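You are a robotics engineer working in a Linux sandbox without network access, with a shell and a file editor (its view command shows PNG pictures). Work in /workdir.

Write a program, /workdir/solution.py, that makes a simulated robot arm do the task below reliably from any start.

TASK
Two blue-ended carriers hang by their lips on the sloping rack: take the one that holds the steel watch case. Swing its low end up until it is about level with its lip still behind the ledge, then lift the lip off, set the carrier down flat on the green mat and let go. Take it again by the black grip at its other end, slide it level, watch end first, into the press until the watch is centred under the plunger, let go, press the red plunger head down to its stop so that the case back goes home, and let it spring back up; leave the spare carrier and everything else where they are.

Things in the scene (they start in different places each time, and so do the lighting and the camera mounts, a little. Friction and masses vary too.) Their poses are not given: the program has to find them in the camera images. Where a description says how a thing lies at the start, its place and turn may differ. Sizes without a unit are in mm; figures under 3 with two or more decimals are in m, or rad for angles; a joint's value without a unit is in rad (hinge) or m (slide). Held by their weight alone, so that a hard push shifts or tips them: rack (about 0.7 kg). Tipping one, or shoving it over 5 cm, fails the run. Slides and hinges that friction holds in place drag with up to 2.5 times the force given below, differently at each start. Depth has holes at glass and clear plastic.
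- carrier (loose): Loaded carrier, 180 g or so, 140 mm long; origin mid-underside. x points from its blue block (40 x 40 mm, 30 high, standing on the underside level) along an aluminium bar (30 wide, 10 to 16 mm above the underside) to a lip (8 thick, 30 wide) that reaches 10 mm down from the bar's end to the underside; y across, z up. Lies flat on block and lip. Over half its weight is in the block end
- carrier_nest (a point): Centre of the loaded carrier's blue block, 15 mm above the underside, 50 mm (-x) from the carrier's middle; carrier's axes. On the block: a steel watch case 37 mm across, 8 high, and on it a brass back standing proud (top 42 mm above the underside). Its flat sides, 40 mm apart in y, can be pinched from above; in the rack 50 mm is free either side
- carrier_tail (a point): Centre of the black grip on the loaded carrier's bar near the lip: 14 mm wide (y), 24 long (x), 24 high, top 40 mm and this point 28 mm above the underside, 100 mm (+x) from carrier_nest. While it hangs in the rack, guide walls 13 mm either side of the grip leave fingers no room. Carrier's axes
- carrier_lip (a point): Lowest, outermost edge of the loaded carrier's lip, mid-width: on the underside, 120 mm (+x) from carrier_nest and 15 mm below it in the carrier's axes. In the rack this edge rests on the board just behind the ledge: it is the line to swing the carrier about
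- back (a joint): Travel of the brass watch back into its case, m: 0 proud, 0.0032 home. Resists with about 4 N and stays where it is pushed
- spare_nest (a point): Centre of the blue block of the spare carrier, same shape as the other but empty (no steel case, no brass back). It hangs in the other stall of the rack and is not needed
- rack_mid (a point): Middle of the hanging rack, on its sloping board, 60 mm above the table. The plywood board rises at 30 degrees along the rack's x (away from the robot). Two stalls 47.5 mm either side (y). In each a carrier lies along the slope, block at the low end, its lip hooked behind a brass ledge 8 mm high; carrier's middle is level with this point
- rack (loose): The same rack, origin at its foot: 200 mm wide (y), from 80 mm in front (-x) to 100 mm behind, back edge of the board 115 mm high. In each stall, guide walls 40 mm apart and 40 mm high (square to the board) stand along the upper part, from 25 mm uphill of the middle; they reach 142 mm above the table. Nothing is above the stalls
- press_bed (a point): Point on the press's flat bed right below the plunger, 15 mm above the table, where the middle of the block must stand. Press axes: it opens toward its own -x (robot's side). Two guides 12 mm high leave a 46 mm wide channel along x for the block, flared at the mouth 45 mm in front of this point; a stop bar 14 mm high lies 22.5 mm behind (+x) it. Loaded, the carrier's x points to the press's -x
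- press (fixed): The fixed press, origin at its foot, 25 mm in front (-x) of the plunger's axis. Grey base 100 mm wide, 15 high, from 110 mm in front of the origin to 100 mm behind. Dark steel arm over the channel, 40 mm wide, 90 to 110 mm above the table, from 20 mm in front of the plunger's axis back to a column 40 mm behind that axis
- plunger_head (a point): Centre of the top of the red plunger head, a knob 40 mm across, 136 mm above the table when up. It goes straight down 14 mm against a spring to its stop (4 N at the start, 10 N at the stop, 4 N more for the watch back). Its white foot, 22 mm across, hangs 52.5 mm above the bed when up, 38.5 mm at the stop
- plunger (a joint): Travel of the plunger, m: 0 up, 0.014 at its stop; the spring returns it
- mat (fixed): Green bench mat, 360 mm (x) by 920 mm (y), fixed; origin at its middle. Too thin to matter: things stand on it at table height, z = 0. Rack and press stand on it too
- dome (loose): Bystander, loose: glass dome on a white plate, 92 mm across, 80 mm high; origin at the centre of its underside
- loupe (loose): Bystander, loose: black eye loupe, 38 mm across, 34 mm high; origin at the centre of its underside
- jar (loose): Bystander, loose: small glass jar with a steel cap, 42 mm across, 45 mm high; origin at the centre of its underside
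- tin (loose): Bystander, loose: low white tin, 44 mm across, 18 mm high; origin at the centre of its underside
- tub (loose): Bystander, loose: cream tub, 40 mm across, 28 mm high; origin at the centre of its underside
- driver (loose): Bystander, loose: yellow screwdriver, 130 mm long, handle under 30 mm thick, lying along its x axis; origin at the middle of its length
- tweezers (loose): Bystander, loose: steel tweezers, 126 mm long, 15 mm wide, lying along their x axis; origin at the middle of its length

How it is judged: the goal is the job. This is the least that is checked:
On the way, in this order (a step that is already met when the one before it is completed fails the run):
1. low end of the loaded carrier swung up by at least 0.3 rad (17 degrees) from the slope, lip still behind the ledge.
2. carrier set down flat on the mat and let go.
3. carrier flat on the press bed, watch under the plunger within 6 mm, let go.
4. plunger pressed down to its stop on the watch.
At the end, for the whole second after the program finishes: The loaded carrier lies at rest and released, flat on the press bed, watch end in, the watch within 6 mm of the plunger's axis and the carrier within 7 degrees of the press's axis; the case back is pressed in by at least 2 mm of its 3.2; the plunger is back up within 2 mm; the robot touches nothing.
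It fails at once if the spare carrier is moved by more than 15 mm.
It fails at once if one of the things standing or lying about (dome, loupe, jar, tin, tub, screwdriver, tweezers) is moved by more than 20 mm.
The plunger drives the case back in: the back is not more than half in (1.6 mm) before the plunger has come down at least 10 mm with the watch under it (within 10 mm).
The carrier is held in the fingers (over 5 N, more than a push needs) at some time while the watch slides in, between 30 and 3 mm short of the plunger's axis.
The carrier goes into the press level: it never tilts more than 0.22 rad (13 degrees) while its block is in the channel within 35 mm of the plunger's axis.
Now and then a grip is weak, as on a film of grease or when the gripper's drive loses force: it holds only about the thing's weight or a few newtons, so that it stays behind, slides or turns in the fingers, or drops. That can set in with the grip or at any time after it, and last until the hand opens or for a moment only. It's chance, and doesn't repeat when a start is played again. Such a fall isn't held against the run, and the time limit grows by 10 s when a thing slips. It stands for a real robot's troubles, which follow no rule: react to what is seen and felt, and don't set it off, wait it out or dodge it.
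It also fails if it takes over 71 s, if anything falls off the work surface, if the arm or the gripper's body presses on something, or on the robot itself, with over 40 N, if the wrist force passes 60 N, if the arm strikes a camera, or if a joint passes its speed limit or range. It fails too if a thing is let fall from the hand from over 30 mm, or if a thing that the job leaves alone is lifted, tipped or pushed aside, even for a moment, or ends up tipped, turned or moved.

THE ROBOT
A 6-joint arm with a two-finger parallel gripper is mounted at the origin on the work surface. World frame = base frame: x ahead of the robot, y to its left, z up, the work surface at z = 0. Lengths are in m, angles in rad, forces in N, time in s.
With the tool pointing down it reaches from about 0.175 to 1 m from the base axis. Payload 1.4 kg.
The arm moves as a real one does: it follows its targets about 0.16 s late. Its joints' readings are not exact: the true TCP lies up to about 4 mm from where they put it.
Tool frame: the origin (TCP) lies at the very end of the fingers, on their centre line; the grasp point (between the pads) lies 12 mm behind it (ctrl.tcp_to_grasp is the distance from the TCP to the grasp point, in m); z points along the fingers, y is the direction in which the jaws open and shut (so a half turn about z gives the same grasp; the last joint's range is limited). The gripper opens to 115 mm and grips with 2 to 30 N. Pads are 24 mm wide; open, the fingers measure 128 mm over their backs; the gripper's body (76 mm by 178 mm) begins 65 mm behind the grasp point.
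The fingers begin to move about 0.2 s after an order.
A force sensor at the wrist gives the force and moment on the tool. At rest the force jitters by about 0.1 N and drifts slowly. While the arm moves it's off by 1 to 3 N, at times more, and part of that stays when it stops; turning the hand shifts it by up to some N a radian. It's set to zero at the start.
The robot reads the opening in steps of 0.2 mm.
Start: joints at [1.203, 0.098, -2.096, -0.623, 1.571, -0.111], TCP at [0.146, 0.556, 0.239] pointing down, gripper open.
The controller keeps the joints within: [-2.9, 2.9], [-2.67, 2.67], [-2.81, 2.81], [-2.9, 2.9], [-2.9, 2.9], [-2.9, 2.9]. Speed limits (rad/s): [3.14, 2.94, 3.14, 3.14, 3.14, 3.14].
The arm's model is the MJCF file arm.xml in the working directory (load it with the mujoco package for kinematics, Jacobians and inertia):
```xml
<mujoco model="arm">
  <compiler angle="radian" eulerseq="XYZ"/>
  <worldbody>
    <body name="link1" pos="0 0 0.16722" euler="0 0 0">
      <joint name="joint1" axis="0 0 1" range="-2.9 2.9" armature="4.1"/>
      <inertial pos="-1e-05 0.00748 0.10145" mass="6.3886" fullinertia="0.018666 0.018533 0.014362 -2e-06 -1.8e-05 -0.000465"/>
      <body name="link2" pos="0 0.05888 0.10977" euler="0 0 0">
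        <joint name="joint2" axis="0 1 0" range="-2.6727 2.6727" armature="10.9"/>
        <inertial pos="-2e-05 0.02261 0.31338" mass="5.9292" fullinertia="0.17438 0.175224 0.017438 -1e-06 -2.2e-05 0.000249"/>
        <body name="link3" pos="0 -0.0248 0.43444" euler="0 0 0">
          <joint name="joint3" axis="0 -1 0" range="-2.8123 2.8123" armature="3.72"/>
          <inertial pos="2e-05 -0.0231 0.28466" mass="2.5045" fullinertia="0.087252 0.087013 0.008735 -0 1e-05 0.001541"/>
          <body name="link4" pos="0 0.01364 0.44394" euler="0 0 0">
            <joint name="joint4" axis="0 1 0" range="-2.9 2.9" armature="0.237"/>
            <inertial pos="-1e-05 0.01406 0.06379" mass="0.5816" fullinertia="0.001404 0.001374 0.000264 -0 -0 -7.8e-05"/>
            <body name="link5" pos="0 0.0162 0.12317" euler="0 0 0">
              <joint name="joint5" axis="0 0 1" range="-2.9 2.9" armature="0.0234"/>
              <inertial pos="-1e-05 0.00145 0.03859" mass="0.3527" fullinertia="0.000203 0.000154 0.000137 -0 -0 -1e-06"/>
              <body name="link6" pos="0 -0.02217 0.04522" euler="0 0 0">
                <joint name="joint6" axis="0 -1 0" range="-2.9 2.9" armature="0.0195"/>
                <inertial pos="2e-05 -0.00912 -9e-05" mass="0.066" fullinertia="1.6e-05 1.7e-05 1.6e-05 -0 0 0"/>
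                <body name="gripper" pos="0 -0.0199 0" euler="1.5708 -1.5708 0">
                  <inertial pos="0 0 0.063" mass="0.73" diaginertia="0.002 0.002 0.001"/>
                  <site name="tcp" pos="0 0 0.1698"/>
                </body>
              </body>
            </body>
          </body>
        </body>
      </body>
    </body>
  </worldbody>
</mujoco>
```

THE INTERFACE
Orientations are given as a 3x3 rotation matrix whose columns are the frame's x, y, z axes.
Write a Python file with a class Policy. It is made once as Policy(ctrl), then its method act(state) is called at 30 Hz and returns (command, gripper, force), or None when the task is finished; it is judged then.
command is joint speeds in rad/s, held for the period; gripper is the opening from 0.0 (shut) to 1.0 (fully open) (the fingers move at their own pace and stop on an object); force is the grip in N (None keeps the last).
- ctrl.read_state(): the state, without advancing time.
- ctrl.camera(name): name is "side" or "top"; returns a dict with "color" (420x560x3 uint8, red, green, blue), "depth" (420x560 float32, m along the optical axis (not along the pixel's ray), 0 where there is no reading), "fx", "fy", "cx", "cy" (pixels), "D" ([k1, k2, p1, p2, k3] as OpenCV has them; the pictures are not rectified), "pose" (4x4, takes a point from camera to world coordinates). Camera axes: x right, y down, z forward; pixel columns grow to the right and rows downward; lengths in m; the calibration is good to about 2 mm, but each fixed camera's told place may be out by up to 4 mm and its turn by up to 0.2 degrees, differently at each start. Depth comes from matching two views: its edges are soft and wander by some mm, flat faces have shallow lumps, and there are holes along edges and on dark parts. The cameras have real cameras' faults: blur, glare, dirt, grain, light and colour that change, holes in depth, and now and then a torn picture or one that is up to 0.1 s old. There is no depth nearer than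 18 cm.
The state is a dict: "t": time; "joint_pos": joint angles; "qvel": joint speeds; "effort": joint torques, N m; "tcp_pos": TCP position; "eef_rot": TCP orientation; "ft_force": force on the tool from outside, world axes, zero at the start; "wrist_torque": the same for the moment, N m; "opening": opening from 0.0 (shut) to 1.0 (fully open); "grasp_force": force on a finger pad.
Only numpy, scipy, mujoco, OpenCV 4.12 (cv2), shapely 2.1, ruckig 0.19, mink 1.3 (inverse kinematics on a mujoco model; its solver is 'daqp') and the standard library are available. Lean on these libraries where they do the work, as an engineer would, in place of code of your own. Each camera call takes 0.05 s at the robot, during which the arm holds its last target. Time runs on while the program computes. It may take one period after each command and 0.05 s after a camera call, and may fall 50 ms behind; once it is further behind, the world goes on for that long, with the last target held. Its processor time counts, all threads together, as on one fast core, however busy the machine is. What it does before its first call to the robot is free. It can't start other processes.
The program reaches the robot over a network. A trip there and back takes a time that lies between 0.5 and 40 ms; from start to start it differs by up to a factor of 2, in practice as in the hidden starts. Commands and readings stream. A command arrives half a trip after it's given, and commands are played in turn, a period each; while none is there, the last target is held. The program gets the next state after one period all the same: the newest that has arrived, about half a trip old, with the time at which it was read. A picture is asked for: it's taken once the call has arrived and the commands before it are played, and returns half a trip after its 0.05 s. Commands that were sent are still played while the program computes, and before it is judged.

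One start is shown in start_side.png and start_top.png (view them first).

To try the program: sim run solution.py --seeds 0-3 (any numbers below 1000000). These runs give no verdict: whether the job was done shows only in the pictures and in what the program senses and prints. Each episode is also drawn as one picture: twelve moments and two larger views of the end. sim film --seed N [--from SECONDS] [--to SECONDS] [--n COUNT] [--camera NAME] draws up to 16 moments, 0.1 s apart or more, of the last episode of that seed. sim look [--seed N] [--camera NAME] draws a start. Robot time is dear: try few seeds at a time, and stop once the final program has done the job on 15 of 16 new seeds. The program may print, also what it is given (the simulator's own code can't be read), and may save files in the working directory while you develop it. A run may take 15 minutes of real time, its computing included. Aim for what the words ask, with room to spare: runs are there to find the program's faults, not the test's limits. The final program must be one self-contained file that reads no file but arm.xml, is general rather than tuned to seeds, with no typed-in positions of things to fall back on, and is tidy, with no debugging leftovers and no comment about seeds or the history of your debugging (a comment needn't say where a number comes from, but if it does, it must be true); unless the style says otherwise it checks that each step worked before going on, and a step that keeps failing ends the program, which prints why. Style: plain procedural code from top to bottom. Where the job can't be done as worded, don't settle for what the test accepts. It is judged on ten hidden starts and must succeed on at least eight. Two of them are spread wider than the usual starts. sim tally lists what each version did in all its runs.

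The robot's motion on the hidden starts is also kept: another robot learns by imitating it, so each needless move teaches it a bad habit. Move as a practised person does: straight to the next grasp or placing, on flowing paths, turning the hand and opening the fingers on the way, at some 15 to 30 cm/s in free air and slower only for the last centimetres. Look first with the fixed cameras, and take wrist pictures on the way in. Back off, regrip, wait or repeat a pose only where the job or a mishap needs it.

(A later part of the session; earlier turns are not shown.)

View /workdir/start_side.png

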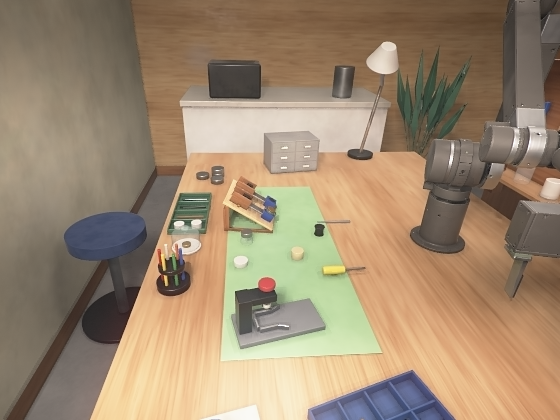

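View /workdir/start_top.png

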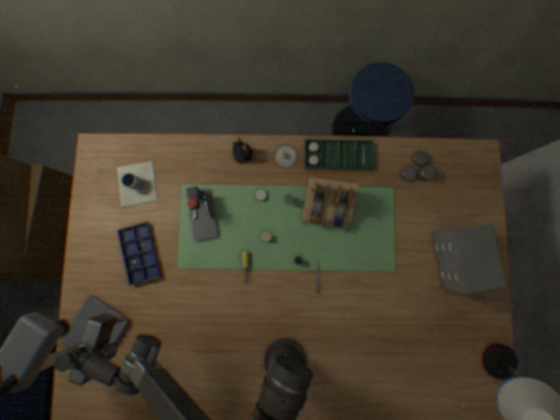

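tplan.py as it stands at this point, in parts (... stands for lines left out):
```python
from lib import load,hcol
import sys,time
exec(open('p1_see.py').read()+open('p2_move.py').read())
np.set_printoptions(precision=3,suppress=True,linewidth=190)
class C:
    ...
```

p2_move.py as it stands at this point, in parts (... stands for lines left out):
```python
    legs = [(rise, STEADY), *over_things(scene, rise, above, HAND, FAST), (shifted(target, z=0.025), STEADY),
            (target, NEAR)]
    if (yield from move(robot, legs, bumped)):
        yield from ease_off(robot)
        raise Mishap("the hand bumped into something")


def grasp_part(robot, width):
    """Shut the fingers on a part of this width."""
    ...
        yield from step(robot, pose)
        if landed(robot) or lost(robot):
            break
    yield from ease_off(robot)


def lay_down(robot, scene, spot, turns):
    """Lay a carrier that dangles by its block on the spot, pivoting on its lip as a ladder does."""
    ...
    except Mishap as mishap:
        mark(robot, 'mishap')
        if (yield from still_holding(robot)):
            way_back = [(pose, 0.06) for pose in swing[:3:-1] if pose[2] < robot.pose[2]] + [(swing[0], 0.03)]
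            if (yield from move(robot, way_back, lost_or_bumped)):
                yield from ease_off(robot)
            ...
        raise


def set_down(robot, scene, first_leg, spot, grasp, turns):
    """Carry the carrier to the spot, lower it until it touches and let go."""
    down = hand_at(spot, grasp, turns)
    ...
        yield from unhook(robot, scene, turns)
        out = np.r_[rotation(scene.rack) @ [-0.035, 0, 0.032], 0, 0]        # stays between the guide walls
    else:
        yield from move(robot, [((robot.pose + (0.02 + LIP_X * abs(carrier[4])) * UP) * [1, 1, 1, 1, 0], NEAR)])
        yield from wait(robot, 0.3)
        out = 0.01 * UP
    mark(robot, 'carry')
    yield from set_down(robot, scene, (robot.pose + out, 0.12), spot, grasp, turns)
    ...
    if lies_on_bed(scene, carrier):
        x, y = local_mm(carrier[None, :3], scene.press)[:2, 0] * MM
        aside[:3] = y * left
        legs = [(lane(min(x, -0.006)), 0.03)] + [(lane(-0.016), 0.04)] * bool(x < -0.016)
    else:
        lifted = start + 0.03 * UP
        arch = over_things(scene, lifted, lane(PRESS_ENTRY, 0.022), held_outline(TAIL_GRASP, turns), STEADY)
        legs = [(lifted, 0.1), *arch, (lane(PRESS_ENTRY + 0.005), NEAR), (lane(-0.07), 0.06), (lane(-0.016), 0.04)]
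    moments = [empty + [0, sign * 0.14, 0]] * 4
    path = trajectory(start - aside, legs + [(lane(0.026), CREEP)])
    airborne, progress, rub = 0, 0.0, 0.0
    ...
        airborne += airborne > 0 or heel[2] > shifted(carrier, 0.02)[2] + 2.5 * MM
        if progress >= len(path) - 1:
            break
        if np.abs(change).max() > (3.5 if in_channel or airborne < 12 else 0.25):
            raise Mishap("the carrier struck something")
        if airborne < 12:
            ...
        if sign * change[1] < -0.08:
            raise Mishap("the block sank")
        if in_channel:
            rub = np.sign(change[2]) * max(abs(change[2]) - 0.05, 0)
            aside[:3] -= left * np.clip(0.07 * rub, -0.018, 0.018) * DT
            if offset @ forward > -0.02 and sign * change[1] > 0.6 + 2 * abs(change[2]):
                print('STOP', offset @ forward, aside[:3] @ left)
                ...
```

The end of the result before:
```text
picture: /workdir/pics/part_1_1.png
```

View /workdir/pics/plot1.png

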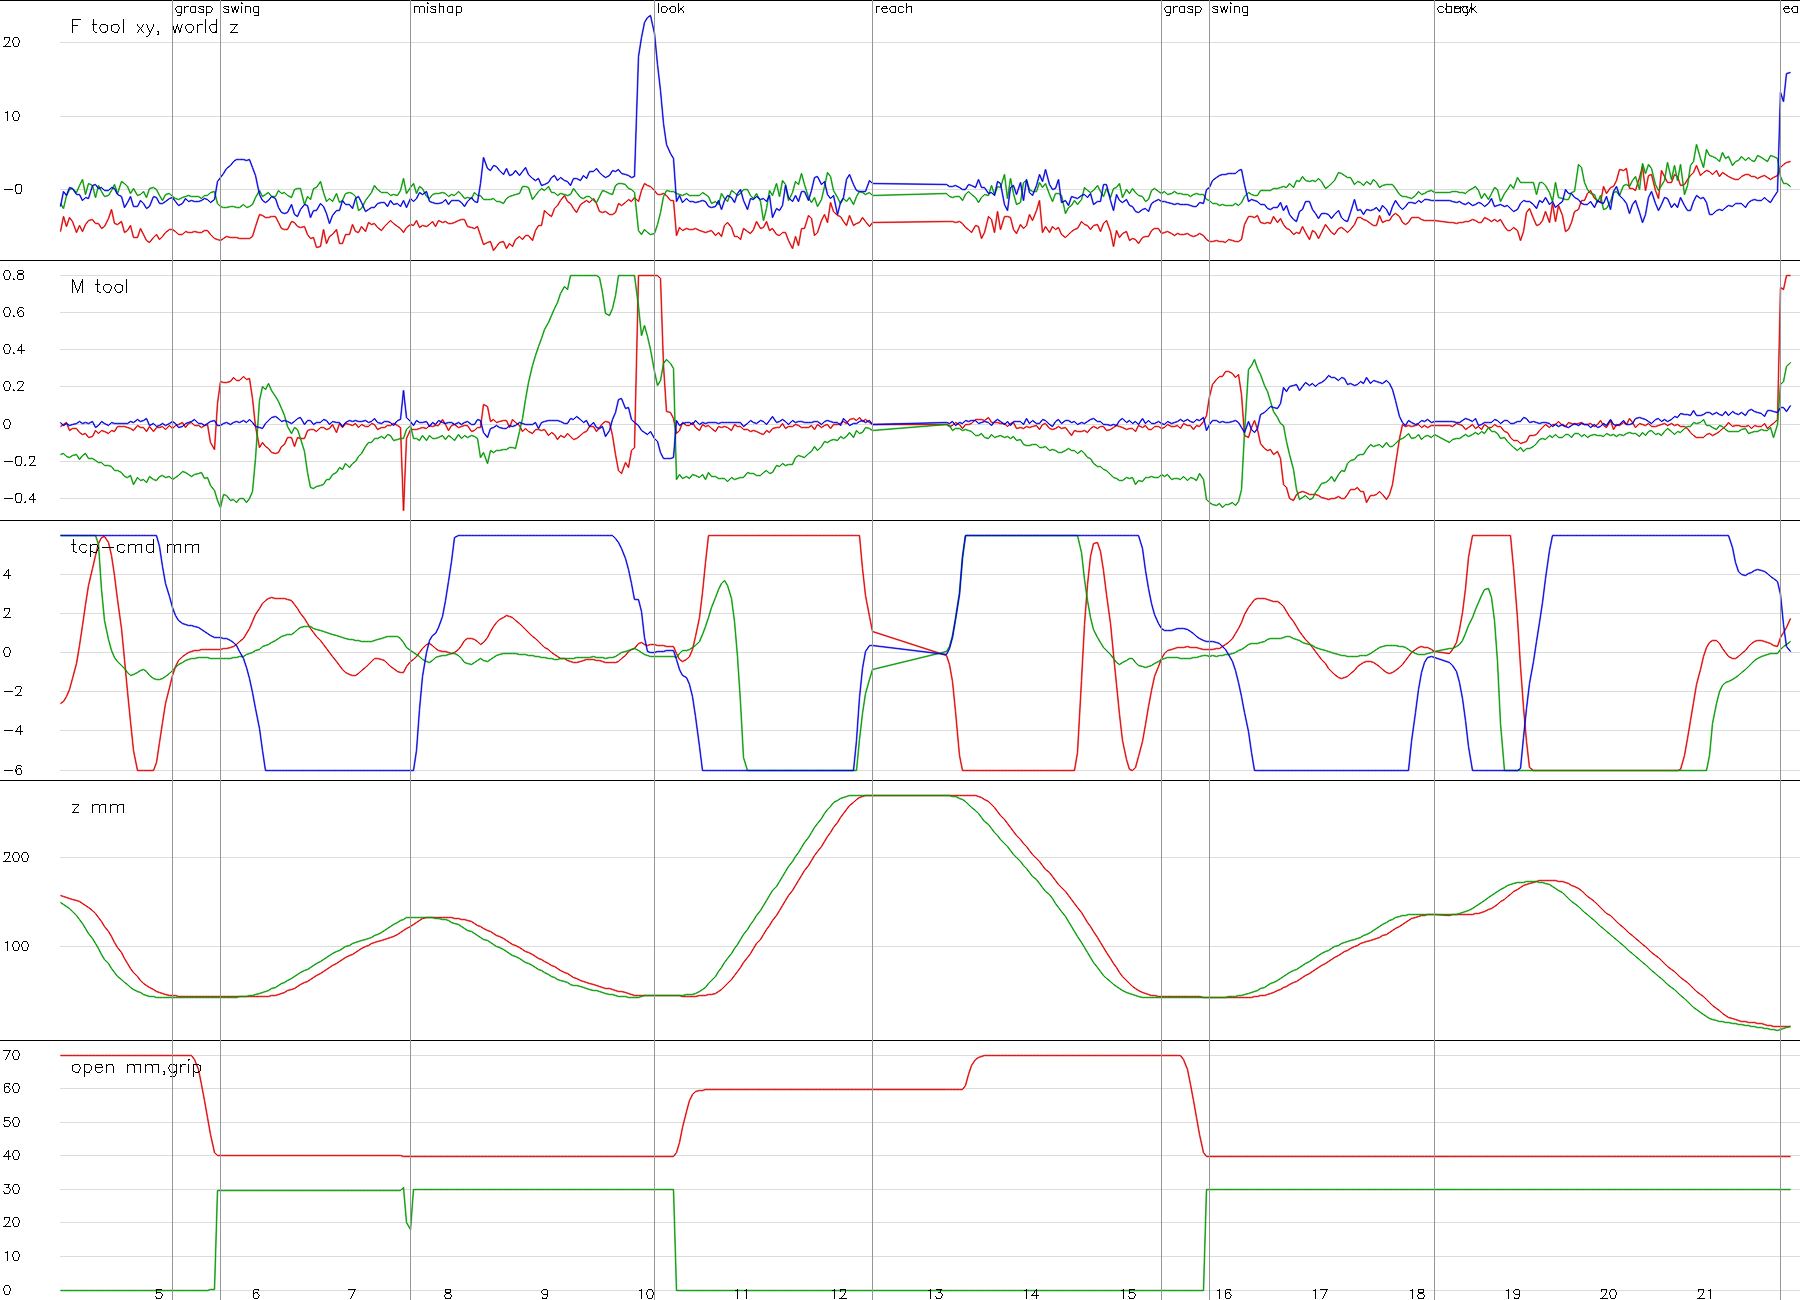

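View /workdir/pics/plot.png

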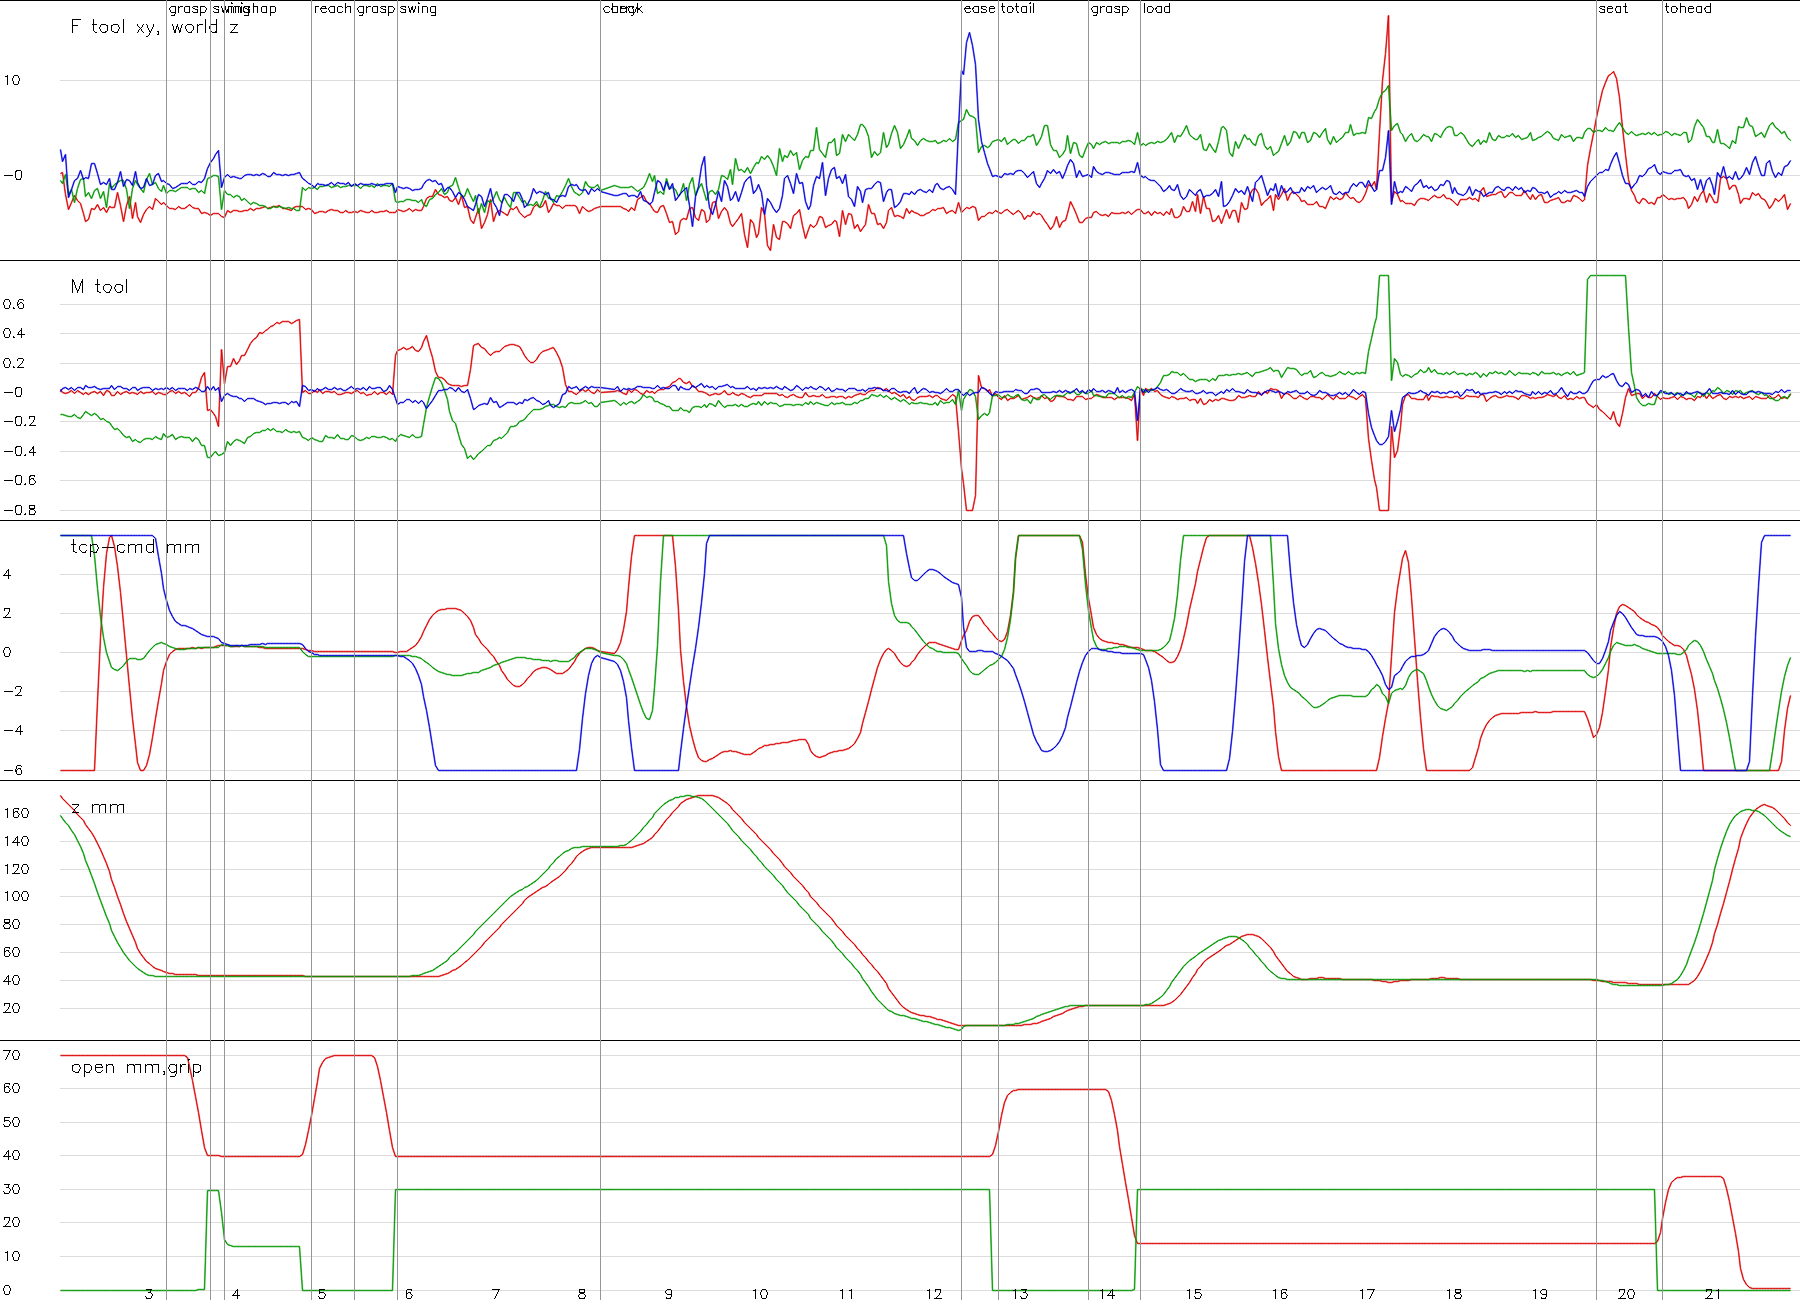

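```bash
cd /workdir; python - <<'E'
s=open('p2_move.py').read()
def sub(a,b,n=1):
    global s
    assert s.count(a)==n,(a,s.count(a)); s=s.replace(a,b)
sub('''                yield from ease_off(robot)
            else:
                yield from let_go(robot, 0.03)
''','''                yield from ease_off(robot)
            if not lost(robot) and robot.pose[2] < swing[0][2] + 0.012:
                yield from let_go(robot, 0.03)
''')
sub("[(swing[0], 0.03)]","[(swing[0], 0.022)]")
sub('''            rub = np.sign(change[2]) * max(abs(change[2]) - 0.05, 0)
''','''            side = (change[2] + 0.6 * sign * change[0]) / 2
            rub = np.sign(side) * max(abs(side) - 0.04, 0)
''')
sub("(lane(-0.07), 0.06), (lane(-0.016), 0.04)]","(lane(-0.07), 0.06),\n                (lane(-0.04), 0.03), (lane(-0.016), 0.05)]")
sub("[(lane(-0.016), 0.04)]","[(lane(-0.016), 0.035)]")
sub("(3.5 if in_channel","(4.5 if in_channel")
sub('''        yield from move(robot, [((robot.pose + (0.02 + LIP_X * abs(carrier[4])) * UP) * [1, 1, 1, 1, 0], NEAR)])
        yield from wait(robot, 0.3)
''','''        yield from pick_up(robot)
''')
sub('''def set_down(''','''def pick_up(robot):
    """Lift a carrier that has fallen, and level it."""
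    try:
        yield from move(robot, [((robot.pose + (0.02 + LIP_X * abs(robot.pose[4])) * UP) * [1, 1, 1, 1, 0], NEAR)])
        yield from wait(robot, 0.3)
    except Mishap:
        if (yield from still_holding(robot)):
            yield from lower(robot)
        raise


def set_down(''')
open('p2_move.py','w').write(s)
E
cat > build.sh <<'E'
cat p1_see.py p2_move.py | grep -v "^ *mark(\|^ *note(\|^ *print('" > solution.py
E
sh build.sh; cat solution.py; awk 'length>120' solution.py
```

```text
"""Take the loaded carrier off the rack, regrasp it on the mat, load the press and work it.

A pose is [x, y, z, yaw, pitch]; a positive pitch raises the frame's x axis. A carrier's pose
is that of the middle of its block's underside. Steps that move the robot are generators that
yield one command per period; do_job() at the bottom calls them in order.
"""
from types import SimpleNamespace

import cv2
import mujoco
import numpy as np
from scipy import ndimage
from scipy.optimize import least_squares
from scipy.spatial.transform import Rotation

DT = 1 / 30
MM = 0.001
UP = np.array([0, 0, 1.0, 0, 0])

SLOPE = np.radians(30)
STALL_Y = 47.5 * MM
LIP_X = 120 * MM
TAIL_X = 100 * MM
BED_Z = 15 * MM
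STOP_X = 2.5 * MM           # the block meets the stop bar this far past the plunger's axis
HEAD_Z = 136 * MM
STROKE = 14 * MM

CELL = 4 * MM               # the bench map covers the part of the table in front of the robot
MAP_X, MAP_Y = np.meshgrid(np.arange(0.24, 0.9, CELL), np.arange(-0.62, 0.62, CELL), indexing="ij")


class Failed(Exception):
    """The job can't go on."""


class Mishap(Exception):
    """A step went wrong in a way that another try may mend."""
    carrier = None          # the carrier's pose afterwards, if that is known without looking


# ---------------------------------------------------------------- geometry

def rotation(pose):
    cy, sy, cp, sp = np.cos(pose[3]), np.sin(pose[3]), np.cos(pose[4]), np.sin(pose[4])
    return np.array([[cy * cp, -sy, -cy * sp], [sy * cp, cy, -sy * sp], [sp, 0, cp]])


def shifted(pose, x=0.0, y=0.0, z=0.0):
    """The pose moved along its own axes."""
    return np.r_[pose[:3] + rotation(pose) @ [x, y, z], pose[3:]]


def wrap(angle):
    return (angle + np.pi) % (2 * np.pi) - np.pi


# Shapes are signed distances in mm, of points given in mm as a 3 x N array.

def box(p, xs, ys, zs):
    d = [np.abs(c - (lo + hi) / 2) - (hi - lo) / 2 for c, (lo, hi) in zip(p, (xs, ys, zs))]
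    outside = np.sqrt(sum(np.maximum(c, 0) ** 2 for c in d))
    return outside + np.minimum(np.maximum(np.maximum(d[0], d[1]), d[2]), 0)


def cylinder(p, radius, zs):
    return box((np.hypot(p[0], p[1]), 0.0, p[2]), (-radius, radius), (-1e3, 1e3), zs)


def carrier_shape(p, watch=True):
    parts = [box(p, (-20, 20), (-20, 20), (0, 30)), box(p, (0, 120), (-15, 15), (10, 16)),
             box(p, (88, 112), (-7, 7), (10, 40))]
    return np.min(parts + [cylinder(p, 18, (20, 41))] * watch, axis=0)


def press_shape(p):
    """The press on the table, about the foot of the plunger's axis."""
    x, y, z = p
    return np.min([z, box(p, (-135, 75), (-50, 50), (-50, 15)), box(p, (-20, 70), (-20, 20), (90, 110)),
                   box(p, (40, 70), (-20, 20), (0, 110)), box((x, np.abs(y), z), (-25, 25), (23, 29), (0, 27)),
                   cylinder(p, 20, (124, 136)), cylinder(p, 11, (67, 90))], axis=0)


def rack_shape(p, empty_sides=(1, -1), loaded_sides=()):
    """The rack on the table, with carriers in the stalls on the given sides (signs of y)."""
    x, y, z = p
    along = x * np.cos(SLOPE) + (z - 60) * np.sin(SLOPE)
    above = (z - 60) * np.cos(SLOPE) - x * np.sin(SLOPE)
    across = np.abs(np.abs(y) - STALL_Y / MM)
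    parts = [z, box((along, y, above), (-90, 110), (-100, 100), (-8, 0)),
             box((along, across, above), (25, 95), (20, 24), (0, 40)), box(p, (82, 95), (-100, 100), (-50, 100))]
    parts += [carrier_shape((along + 50, y - side * STALL_Y / MM, above), side in loaded_sides)
              for side in (*empty_sides, *loaded_sides)]
    return np.min(parts, axis=0)


def local_mm(points, pose):
    return rotation(pose).T @ (points - pose[:3]).T / MM


def hanging_pose(rack, side):
    """The pose of the carrier in the stall on this side of the rack."""
    return shifted(np.r_[rack[:2], 60 * MM, rack[3], SLOPE], -50 * MM, side * STALL_Y)


# ---------------------------------------------------------------- seeing

def project(view, points):
    """Pixel column and row of world points."""
    p = (points - view.pose[:3, 3]) @ view.pose[:3, :3]
    xy = p[..., :2] / p[..., 2:]
    r2 = (xy ** 2).sum(-1, keepdims=True)
    radial = 1 + r2 * (view.D[0] + r2 * (view.D[1] + r2 * view.D[4]))
    return (xy * radial * np.diag(view.K)[:2] + view.K[:2, 2]).astype(np.float32)


def look(ctrl, name, count):
    """The median of a few pictures, with a world point for each pixel, levelled on the table."""
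    shots = [ctrl.camera(name) for _ in range(count)]
    shot = shots[0]
    view = SimpleNamespace(pose=shot["pose"], D=np.asarray(shot["D"], float),
                           K=np.array([[shot["fx"], 0, shot["cx"]], [0, shot["fy"], shot["cy"]], [0, 0, 1]]))
    corners = project(view, np.array([[x, y, z] for x in MAP_X[[0, -1], 0] for y in MAP_Y[0, [0, -1]] for z in (0, 0.16)]))
    u0, v0 = np.maximum(corners.min(0), 0).astype(int)
    u1, v1 = np.minimum(corners.max(0), shot["depth"].shape[::-1]).astype(int)
    view.K[:2, 2] -= u0, v0
    view.color = np.sort([s["color"][v0:v1, u0:u1] for s in shots], axis=0)[count // 2].astype(np.float32)
    depths = np.sort([s["depth"][v0:v1, u0:u1] for s in shots], axis=0)
    depth = np.take_along_axis(depths, np.minimum((count + (depths == 0).sum(0)) // 2, count - 1)[None], 0)[0]
    pixels = np.dstack(np.meshgrid(np.arange(u1 - u0), np.arange(v1 - v0))).astype(np.float32)
    rays = cv2.undistortPoints(pixels.reshape(-1, 1, 2), view.K, view.D).reshape(pixels.shape)
    view.points = np.dstack([rays * depth[..., None], depth]) @ view.pose[:3, :3].T + view.pose[:3, 3]
    x, y, z = np.moveaxis(view.points, -1, 0)
    view.valid = (depth > 0) & (x > MAP_X.min()) & (x < MAP_X.max()) & (np.abs(y) < MAP_Y.max()) & (z > -0.03)
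    table = view.valid & (np.abs(z) < 0.02)
    for _ in range(2):
        plane = np.linalg.lstsq(np.c_[x[table], y[table], np.ones(table.sum())][::3], z[table][::3], rcond=None)[0]
        level = z - plane[0] * x - plane[1] * y - plane[2]
        table = view.valid & (np.abs(level) < 0.007)
    view.points[..., 2] = level
    return view


def points_near(view, centre, radius, most=3000):
    near = view.valid & (np.hypot(*np.moveaxis(view.points[..., :2] - centre[:2], -1, 0)) < radius)
    points = view.points[near]
    return points[np.random.default_rng(0).permutation(len(points))[:most]]


def misfit(points, shape, pose):
    return np.minimum(np.abs(shape(local_mm(points, pose))), 10).mean()


def fit(points, shape, guess):
    """Move and turn a shape that stands on the table until it matches the points."""
    def pose_at(step):
        return guess + np.array([step[0] * MM, step[1] * MM, step[2] * MM, step[3] / 100, 0])
    step = least_squares(lambda s: shape(local_mm(points, pose_at(s))), np.zeros(4), loss="cauchy",
                         f_scale=4.0, ftol=3e-4, max_nfev=15).x
    return pose_at(step)


def largest_patch(mask, what, least):
    labels, _ = ndimage.label(mask)
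    sizes = np.bincount(labels[mask], minlength=1)
    if sizes.max() < least:
        raise Failed(f"can't see the {what}")
    return labels == sizes.argmax()


def map_bench(top):
    """Maps of the distance to things on the mat, to its edge from in and outside, and of height."""
    pixels = project(top, np.dstack([MAP_X, MAP_Y, 0 * MAP_X]))
    r, g, b = cv2.split(cv2.remap(top.color, pixels, None, cv2.INTER_LINEAR) + 1)
    green = np.log(g / np.maximum(r, b))
    mat = largest_patch(green > 0.025, "mat", 3000)
    height = np.zeros(MAP_X.shape, np.float32)
    points = top.points[top.valid]
    np.maximum.at(height, cell_of(points), points[:, 2])
    height = ndimage.grey_opening(ndimage.grey_closing(height, 2), 2)
    glass = ndimage.binary_opening(cv2.remap((~top.valid).astype(np.uint8), pixels, None, cv2.INTER_NEAREST),
                                   np.ones((8, 8)))
    height[glass] = np.maximum(height[glass], 80 * MM)
    # Glare pales the mat unevenly, so each place is compared with the mat around it.
    around = np.minimum(ndimage.grey_closing(ndimage.gaussian_filter(green, 2), 35), np.median(green[mat]))
    hull = cv2.convexHull(cv2.findNonZero(mat.astype(np.uint8)))
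    outline = cv2.fillConvexPoly(np.zeros(mat.shape, np.uint8), hull, 1) > 0
    things = (green < np.maximum(0.6 * around, 0.02)) & ndimage.binary_erosion(outline, iterations=2)
    return SimpleNamespace(clear=ndimage.distance_transform_edt(~things & (height < 14 * MM)) * CELL,
                           inset=ndimage.distance_transform_edt(outline) * CELL,
                           off_mat=ndimage.distance_transform_edt(~outline) * CELL, height=height)


def cell_of(points):
    i = np.rint((points[..., 0] - MAP_X[0, 0]) / CELL).astype(int)
    j = np.rint((points[..., 1] - MAP_Y[0, 0]) / CELL).astype(int)
    return np.clip(i, 0, MAP_X.shape[0] - 1), np.clip(j, 0, MAP_X.shape[1] - 1)


def find_press(top, side, scene):
    """The press's pose at the foot of the plunger's axis."""
    from_rack = np.linalg.norm(top.points[..., :2] - scene.rack[:2], axis=-1)
    high = top.valid & (scene.off_mat[cell_of(top.points)] < 0.15) & (from_rack > 0.16)
    labels, _ = ndimage.label(high & (np.abs(top.points[..., 2] - HEAD_Z) < 0.014))
    guesses = []
    for label in np.flatnonzero(np.bincount(labels.ravel())[1:] >= 15) + 1:
        head = np.median(top.points[labels == label], axis=0)
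        points = points_near(top, head, 0.15, 1500)
        poses = [np.r_[head[:2], 0, yaw, 0] for yaw in np.arange(-1.3, 1.3, 0.1)]
        guesses += [(misfit(points, press_shape, pose), pose) for pose in poses]
    if not guesses:
        raise Failed("can't see the plunger head")
    guess = min(guesses, key=lambda pair: pair[0])[1]
    middle = shifted(guess, -0.03)
    poses = [fit(points_near(view, middle, 0.13), press_shape, guess) for view in (top, side)]
    poses[0][:2] = red_centre(top, poses[0][:2])
    return agreed(poses, "press")


def red_centre(top, near):
    """The plunger's axis from the red of its head, which is sharper than its depth."""
    around = near + np.dstack(np.meshgrid(*[np.arange(-34, 35, 2) * MM] * 2))
    pixels = project(top, np.dstack([around, np.full(around.shape[:2], HEAD_Z - 5 * MM)]))
    r, g, b = cv2.split(cv2.remap(top.color, pixels, None, cv2.INTER_LINEAR))
    red = np.minimum(r - g, r - b) - np.abs(g - b)
    if red.max() < 10:
        return near
    centre = around[red > red.max() / 2].mean(0)
    return centre if np.linalg.norm(centre - near) < 7 * MM else near


def find_rack(top, side, scene):
    """The rack's pose, and the side of it on which the loaded carrier hangs."""
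    z = top.points[..., 2]
    raised = top.valid & (scene.off_mat[cell_of(top.points)] < 0.15) & (z > 0.05) & (z < 0.16)
    points = top.points[largest_patch(ndimage.binary_opening(raised, np.ones((5, 5))), "rack", 800)]
    rise = np.linalg.lstsq(np.c_[points[:, :2], np.ones(len(points))], points[:, 2], rcond=None)[0]
    guess = shifted(np.r_[points[:, :2].mean(0), 0, np.arctan2(rise[1], rise[0]), 0], -0.025)
    rack = fit(points_near(top, guess, 0.16, 1500), rack_shape, guess)
    lead = watch_score((top, side), hanging_pose(rack, 1)) - watch_score((top, side), hanging_pose(rack, -1))
    if abs(lead) < 1:
        raise Failed("can't tell which carrier holds the watch")
    loaded = np.sign(lead)
    poses = [fit(points_near(view, shifted(rack, 0.01), 0.145), lambda p: rack_shape(p, [-loaded], [loaded]), rack)
             for view in (top, side)]
    return agreed(poses, "rack"), loaded


def watch_score(views, carrier):
    """Grows with the height and the brassy colour of what is on top of a carrier's block."""
    score = 0.0
    for view in views:
        x, y, z = local_mm(view.points[view.valid], carrier)
        on_top = (np.hypot(x, y) < 13) & (z > 20) & (z < 60)
        if on_top.sum() >= 5:
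            r, _, b = np.median(view.color[view.valid][on_top], axis=0) + 10
            score += (np.median(z[on_top]) - 35) / 10 + 2 * np.log(r / b)
    return score


def agreed(poses, what):
    """The mean of the two cameras' findings, stood on the table."""
    apart = poses[0] - poses[1]
    if np.hypot(*apart[:2]) > 0.02 or abs(apart[3]) > 0.12:
        raise Failed(f"the cameras disagree about the {what}")
    return np.mean(poses, axis=0) * [1, 1, 0, 1, 0]


def survey(ctrl):
    """Find the rack, the loaded carrier and the press, and map what stands about."""
    top, side = look(ctrl, "top", 5), look(ctrl, "side", 3)
    scene = map_bench(top)
    scene.first_views = top, side
    scene.rack, scene.loaded_side = find_rack(top, side, scene)
    scene.press = find_press(top, side, scene)
    scene.hanging = hanging_pose(scene.rack, scene.loaded_side)

    # Depth blurs thin and small parts away, so the rack and the press are drawn in from their sizes.
    cells = np.c_[MAP_X.ravel(), MAP_Y.ravel(), np.zeros(MAP_X.size)]
    x, y, _ = local_mm(cells, scene.rack)
    rack = np.minimum(109 + x * np.tan(SLOPE), 142) * ((x > -85) & (x < 100) & (np.abs(y) < 100))
    x, y, _ = local_mm(cells, scene.press)
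    press = np.select([np.hypot(x, y) < 20, (x > -20) & (x < 70) & (np.abs(y) < 20),
                       (x > -45) & (x < 30) & (np.abs(y) < 38), (x > -135) & (x < 75) & (np.abs(y) < 50)],
                      [136, 110, 29, 15])
    height = np.maximum(scene.height, np.maximum(rack, press).reshape(MAP_X.shape) * MM)
    scene.height = cv2.dilate(height, cv2.getStructuringElement(cv2.MORPH_ELLIPSE, (9, 9)))
    return scene


def tail_is_up(ctrl, carrier):
    """Whether the black grip is seen at the height that it has with the carrier in this pose."""
    tops = []
    for name in ("top", "side"):
        view = look(ctrl, name, 1)
        x, y, z = local_mm(view.points[view.valid], carrier)
        heights = z[(np.abs(x - TAIL_X / MM) < 18) & (np.abs(y) < 14) & (z > -20) & (z < 55)]
        if len(heights) >= 10:
            tops.append(np.percentile(heights, 90))
    return not tops or max(tops) > 21


def find_carrier(ctrl, scene):
    """The loaded carrier's pose after a mishap, from what stands out over the scene first seen."""
    views = look(ctrl, "top", 5), look(ctrl, "side", 3)
    spare = [-scene.loaded_side]
    rack = np.mean([fit(points_near(view, scene.rack, 0.15), lambda p: rack_shape(p, spare), scene.rack)
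                    for view in views], axis=0) * [1, 1, 0, 1, 0]
    for view, first in zip(views, scene.first_views):
        view.valid &= first.valid & (view.points[..., 2] < 0.17)
        view.rise = np.where(view.valid, view.points[..., 2] - first.points[..., 2], 0) / MM
        p = local_mm(view.points[view.valid], rack)
        at_rack = (np.abs(p[0]) < 120) & (np.abs(p[1]) < 120)
        rise = view.rise[view.valid]
        rise[at_rack] = np.minimum(rack_shape(p[:, at_rack], spare), np.where(
            np.abs(p[1, at_rack] - scene.loaded_side * STALL_Y / MM) < 35, np.inf, np.abs(rise[at_rack])))
        view.rise[view.valid] = rise
    new = ndimage.binary_opening(ndimage.uniform_filter(views[0].rise, 3) > 8, np.ones((2, 2)))
< truncated lines 319-620 >
...let_go(robot)
    raise Failed("the gripper has no force")


def let_go(robot, by=20 * MM):
    before = gap(robot)
    robot.held, robot.width = None, before + by
    for _ in range(45):
        yield from step(robot, robot.pose)
        if gap(robot) > before + by / 3:
            return
    raise Failed("the gripper doesn't open")


def ease_off(robot):
    """Take back the target's lead over the arm after a touch."""
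    yield from move(robot, [(reached(robot), NEAR)], blend=0.07)


# ---------------------------------------------------------------- after a slip

def still_holding(robot):
    """Stop, let the fingers settle, and tell whether the carrier is still between them."""
    robot.held = None
    for _ in range(8):
        before = gap(robot)
        yield from wait(robot, 0.17)
        if abs(gap(robot) - before) < MM and (robot.history[-1]["grasp_force"] > 0.1 or gap(robot) < 3 * MM):
            break
    return not lost(robot)


def lost(robot):
    return gap(robot) < TAIL_WIDTH - 3 * MM


def lost_or_bumped(robot):
    return lost(robot) or bumped(robot)


def lower(robot):
    """Go straight down with a slack grip, so that the carrier can turn, until both its ends rest."""
    slow_from, floor = (np.r_[robot.pose[:2], min(z, robot.pose[2]), robot.pose[3:]] for z in (0.045, 0.004))
    for pose in trajectory(robot.pose, [(slow_from, 0.05), (floor, CREEP)], 0.3):
        robot.grip = LOOSE if pose[2] < 0.055 else FIRM
        yield from step(robot, pose)
        if landed(robot) or lost(robot):
            break
    yield from ease_off(robot)


def lay_down(robot, scene, spot, turns):
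    """Lay a carrier that dangles by its block on the spot, pivoting on its lip as a ladder does."""
    down, lip = hand_at(spot, BLOCK_GRASP, turns), shifted(spot, LIP_X)
    arc = [np.r_[shifted(np.r_[lip[:4], -tilt], -LIP_X, 0, 0.02)[:3], down[3:]] - 0.011 * UP
           for tilt in np.radians(np.arange(75, 0, -7.5))]
    dangling = np.vstack([HAND, [[x, 0, 0.01 - np.sqrt(0.125 ** 2 - x ** 2)]
                                 for x in (-1) ** (turns % 2) * np.linspace(0, 0.12, 7)]])
    if (yield from move(robot, over_things(scene, robot.pose, arc[0] + 0.02 * UP, dangling, STEADY), lost, 0.6)):
        return
    robot.grip = LOOSE
    yield from move(robot, [(pose, NEAR) for pose in arc[:-1]] + [(arc[-1], 0.04)], lost_or_bumped)


def look_again(robot, scene):
    """Let go, draw the hand out of the cameras' way and find the carrier."""
    if robot.width == 0:
        yield from let_go(robot)
    bearing = np.arctan2(robot.pose[1], robot.pose[0])
    aside = np.array([0.28 * np.cos(bearing), 0.28 * np.sin(bearing), 0.27,
                      np.clip(robot.pose[3], bearing - 2.5, bearing + 2.2), 0])
    clear = shifted(robot.pose, z=0.07)
    yield from move(robot, [(clear, STEADY), *over_things(scene, clear, aside, HAND, FAST)])
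    yield from wait(robot, 0.1)
    return find_carrier(robot.ctrl, scene)


# ---------------------------------------------------------------- the steps of the job

def unhook(robot, scene, turns):
    """Swing the carrier level about its lip, then lift the lip off."""
    lip = shifted(scene.hanging, LIP_X)
    swing = [robot.pose]
    for s in np.linspace(0, 1, 13):
        eased = shifted(lip, 1.5 * MM * s, 0, (3.2 - 1.7 * s) * MM)         # lets the lip ride lightly
        swing.append(hand_at(shifted(np.r_[eased[:4], SLOPE * (1 - s)], -LIP_X), BLOCK_GRASP, turns))
    legs = [*zip(swing[1:], [0.025, 0.035] + [0.065] * 11), (swing[-1] + 0.002 * UP, 0.01), (swing[-1] + 0.03 * UP, NEAR)]
    try:
        yield from move(robot, legs, blend=0.55)
        yield from wait(robot, 0.1)
        if not tail_is_up(robot.ctrl, carrier_in(reached(robot), BLOCK_GRASP, turns)):
            raise Mishap("the lip stayed behind")
    except Mishap as mishap:
        if (yield from still_holding(robot)):
            way_back = [(pose, 0.06) for pose in swing[:3:-1] if pose[2] < robot.pose[2]] + [(swing[0], 0.022)]
            if (yield from move(robot, way_back, lost_or_bumped)):
                yield from ease_off(robot)
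            if not lost(robot) and robot.pose[2] < swing[0][2] + 0.012:
                yield from let_go(robot, 0.03)
                mishap.carrier = scene.hanging
        raise


def pick_up(robot):
    """Lift a carrier that has fallen, and level it."""
    try:
        yield from move(robot, [((robot.pose + (0.02 + LIP_X * abs(robot.pose[4])) * UP) * [1, 1, 1, 1, 0], NEAR)])
        yield from wait(robot, 0.3)
    except Mishap:
        if (yield from still_holding(robot)):
            yield from lower(robot)
        raise


def set_down(robot, scene, first_leg, spot, grasp, turns):
    """Carry the carrier to the spot, lower it until it touches and let go."""
    down = hand_at(spot, grasp, turns)
    legs = [first_leg, *over_things(scene, first_leg[0], down + 0.035 * UP, held_outline(grasp, turns), FAST),
            (down + 0.009 * UP, 0.1), (down - 0.012 * UP, CREEP)]
    moments = [moment(robot)] * 4
    try:
        for pose in trajectory(robot.pose, legs):
            yield from step(robot, pose)
            moments.append(moment(robot))
            change = moments[-1] - moments[-5]
            if reached(robot)[2] < down[2] + 0.012:
                if landed(robot):
                    break
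            elif np.abs(change).max() > 0.09:
                raise Mishap("the carrier turned in the fingers or struck something")
        else:
            raise Mishap("the carrier didn't touch the mat")
    except Mishap:
        if (yield from still_holding(robot)):
            if grasp is BLOCK_GRASP and np.linalg.norm((robot.pose - down)[:3]) > 0.03:
                yield from lay_down(robot, scene, spot, turns)
            else:
                yield from lower(robot)
        raise
    yield from ease_off(robot)
    yield from let_go(robot)


def bring_to_mat(robot, scene, carrier):
    """Take the carrier off the rack, or from where it fell, and set it on the mat; returns its pose."""
    hanging = hangs(scene, carrier)
    carrier = scene.hanging if hanging else carrier
    grasp = BLOCK_GRASP if hanging else free_grasp(scene, carrier)
    width = BLOCK_WIDTH if grasp is BLOCK_GRASP else TAIL_WIDTH
    turns, spot = plan_set_down(scene, carrier, grasp, robot.pose[3])
    yield from reach(robot, scene, hand_at(carrier, grasp, turns), width + 0.03)
    yield from grasp_part(robot, width)
    if hanging:
        yield from unhook(robot, scene, turns)
        out = np.r_[rotation(scene.rack) @ [-0.035, 0, 0.032], 0, 0]        # stays between the guide walls
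    else:
        yield from pick_up(robot)
        out = 0.01 * UP
    yield from set_down(robot, scene, (robot.pose + out, 0.12), spot, grasp, turns)
    return spot


def slide_in(robot, scene, carrier, loaded, turns, empty):
    """Bring the carrier, held by its tail, in line with the channel and slide it up to the stop bar.

    The moment at the wrist, against that of the empty hand, tells whether the block's weight is
    in the hand, which guide the block rubs, and when it meets the bar.
    """
    sign = (-1) ** (turns % 2)
    forward, left, _ = rotation(scene.press).T

    def lane(x, height=3.5 * MM):
        return hand_at(shifted(loaded, -x, 0, height), TAIL_GRASP, turns)

    start, aside = robot.pose, np.zeros(5)
    if lies_on_bed(scene, carrier):
        x, y = local_mm(carrier[None, :3], scene.press)[:2, 0] * MM
        aside[:3] = y * left
        legs = [(lane(min(x, -0.006)), 0.03)] + [(lane(-0.016), 0.035)] * bool(x < -0.016)
    else:
        lifted = start + 0.03 * UP
        arch = over_things(scene, lifted, lane(PRESS_ENTRY, 0.022), held_outline(TAIL_GRASP, turns), STEADY)
        legs = [(lifted, 0.1), *arch, (lane(PRESS_ENTRY + 0.005), NEAR), (lane(-0.07), 0.06),
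                (lane(-0.04), 0.03), (lane(-0.016), 0.05)]
    moments = [empty + [0, sign * 0.14, 0]] * 4
    path = trajectory(start - aside, legs + [(lane(0.026), CREEP)])
    airborne, progress, rub = 0, 0.0, 0.0
    for _ in range(len(path) + round(3 / DT)):
        k, share = int(progress), progress % 1
        yield from step(robot, path[k] + share * (path[k + 1] - path[k]) + aside)
        progress = max(0.0, progress + max(-0.5, 1 - 12 * abs(rub)))
        offset = (reached(robot) - lane(0))[:3]
        in_channel = offset @ forward > -0.078 and abs(offset @ left) < 0.02 and offset[2] < 0.003
        change = moment(robot) - (np.mean(moments[-4:], axis=0) if in_channel else moments[-4])
        heel = shifted(carrier_in(path[k], TAIL_GRASP, turns), 0.02)
        airborne += airborne > 0 or heel[2] > shifted(carrier, 0.02)[2] + 2.5 * MM
        if progress >= len(path) - 1:
            break
        if np.abs(change).max() > (4.5 if in_channel or airborne < 12 else 0.25):
            raise Mishap("the carrier struck something")
        if airborne < 12:
            continue
        if sign * change[1] < -0.08:
            raise Mishap("the block sank")
        if in_channel:
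            side = (change[2] + 0.6 * sign * change[0]) / 2
            rub = np.sign(side) * max(abs(side) - 0.04, 0)
            aside[:3] -= left * np.clip(0.07 * rub, -0.018, 0.018) * DT
            if offset @ forward > -0.02 and sign * change[1] > 0.6 + 2 * abs(change[2]):
                return
        else:
            moments.append(moment(robot))
    raise Mishap("the carrier didn't reach the stop bar")


def load_press(robot, scene, carrier):
    """Take the carrier by its tail, slide it into the press, centre it and let go."""
    carrier = settled(scene, carrier)
    turns, loaded = plan_loading(carrier, scene.press, robot.pose[3])
    yield from reach(robot, scene, hand_at(carrier, TAIL_GRASP, turns), max(robot.width, TAIL_WIDTH + 0.026))
    empty = moment(robot, 6)
    yield from grasp_part(robot, TAIL_WIDTH)
    try:
        yield from slide_in(robot, scene, carrier, loaded, turns, empty)
    except Mishap as mishap:
        if (yield from still_holding(robot)):
            yield from lower(robot)
        if not lost(robot):
            yield from let_go(robot, 0.026)
            flat = carrier_in(robot.pose * [1, 1, 1, 1, 0], TAIL_GRASP, turns)
            on_bed = np.r_[flat[:2], BED_Z, flat[3], (flat[2] - BED_Z) / TAIL_X]
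            spine = np.array([shifted(flat, x) for x in np.linspace(0, TAIL_X, 5)])
            if lies_on_bed(scene, on_bed):
                mishap.carrier = on_bed
            elif lies_on_mat(scene, flat) and scene.clear[cell_of(spine)].min() > 0.035:
                mishap.carrier = flat
        raise
    centred = hand_at(loaded, TAIL_GRASP, turns) - 0.5 * MM * UP
    centred[:2] = reached(robot)[:2] - STOP_X * rotation(scene.press)[:2, 0]
    robot.held = None
    yield from move(robot, [(centred, 0.04)], blend=0.15)
    yield from wait(robot, 0.1)
    yield from let_go(robot)


def press_plunger(robot, scene):
    """Push the head down to its stop with the shut fingers, and let it spring back."""
    head = np.r_[scene.press[:2], HEAD_Z, robot.pose[3:]]
    corner = np.r_[shifted(scene.press, -0.065)[:2], HEAD_Z + 0.025, head[3:]]
    clear = robot.pose + 0.045 * UP
    legs = [(clear, STEADY), (corner, FAST), (head + 0.028 * UP, STEADY), (head + 0.009 * UP, NEAR),
            (head - 0.02 * UP, 0.02)]
    for pose in trajectory(robot.pose, legs):
        if pose[2] > clear[2]:
            robot.width = 0.0
        yield from step(robot, pose)
        zero = force(robot, 8, 4)[2]
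        if pose[2] < HEAD_Z + 0.006 and np.hypot(*(pose - head)[:2]) < MM and force(robot)[2] - zero > 2.2:
            break
    else:
        raise Failed("the fingers didn't find the plunger head")
    top = robot.history[-2]["tcp_pos"][2]

    # The force climbs gently with the spring, steps up at the case back and soars at the stop.
    spring = seating = None
    while True:
        speed = np.clip(3.5 * (robot.pose[2] - top + STROKE + MM), 0.004, 0.02)
        yield from step(robot, robot.pose - speed * DT * UP)
        travel, push = top - reached(robot)[2], force(robot)[2] - zero
        if travel < STROKE - 5 * MM:
            spring = push
        elif travel < STROKE - 1.7 * MM:
            seating = push
        at_stop = seating is not None and travel >= STROKE - 1.7 * MM and push > seating + 5
        if at_stop or push > 30 or travel > STROKE + 6 * MM:
            break
    yield from wait(robot, 0.1)
    followed = -1.0
    for pose in trajectory(robot.pose, [(np.r_[head[:2], top + 0.002, head[3:]], 0.03), (head + 0.04 * UP, 0.1)], 0.3):
        yield from step(robot, pose)
        if force(robot)[2] - zero > 1.5 and reached(robot)[2] < top + MM:
            followed = reached(robot)[2] - top
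    if not at_stop:
        raise Failed("the plunger didn't reach its stop")
    if seating - spring < 2.5:
        raise Failed("the case back wasn't felt going home")
    if followed < -4 * MM:
        raise Failed("the plunger wasn't felt springing back")


def do_job(robot):
    for attempt in range(1, ATTEMPTS + 1):
        try:
            scene = survey(robot.ctrl)
            break
        except Failed:
            if attempt == ATTEMPTS:
                raise
    carrier = scene.hanging
    for attempt in range(1, ATTEMPTS + 1):
        try:
            if not (lies_on_mat(scene, carrier) or lies_on_bed(scene, carrier)):
                carrier = yield from bring_to_mat(robot, scene, carrier)
            yield from load_press(robot, scene, carrier)
            break
        except Mishap as mishap:
            print(f"Mishap: {mishap}")
            if attempt == ATTEMPTS:
                raise Failed(f"{ATTEMPTS} tries went wrong") from mishap
            # Where the hand put the carrier down is trusted at first; later the cameras settle it.
            carrier = mishap.carrier if attempt <= 2 else None
        if carrier is None:
            carrier = yield from look_again(robot, scene)
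    yield from press_plunger(robot, scene)
    print("Done: the case back is home.")


class Policy:
    def __init__(self, ctrl):
        self.robot = make_robot(ctrl)
        self.job = do_job(self.robot)

    def act(self, state):
        robot = self.robot
        robot.history.append(state)
        if robot.q is None:
            axis = state["eef_rot"][:, 0]
            robot.q = np.array(state["joint_pos"])
            robot.pose = np.r_[state["tcp_pos"], np.arctan2(axis[1], axis[0]), 0]
        try:
            return next(self.job, None)
        except Failed as reason:
            print("Stopped:", reason)
            return None
    corners = project(view, np.array([[x, y, z] for x in MAP_X[[0, -1], 0] for y in MAP_Y[0, [0, -1]] for z in (0, 0.16)]))
    way = footprint(CARRIER[::3] - TAIL_GRASP, *(tail[:, None] + s * (entry[:2, None] - tail)[:, None]), yaw + s * second_turn)
    legs = [*zip(swing[1:], [0.025, 0.035] + [0.065] * 11), (swing[-1] + 0.002 * UP, 0.01), (swing[-1] + 0.03 * UP, NEAR)]
```

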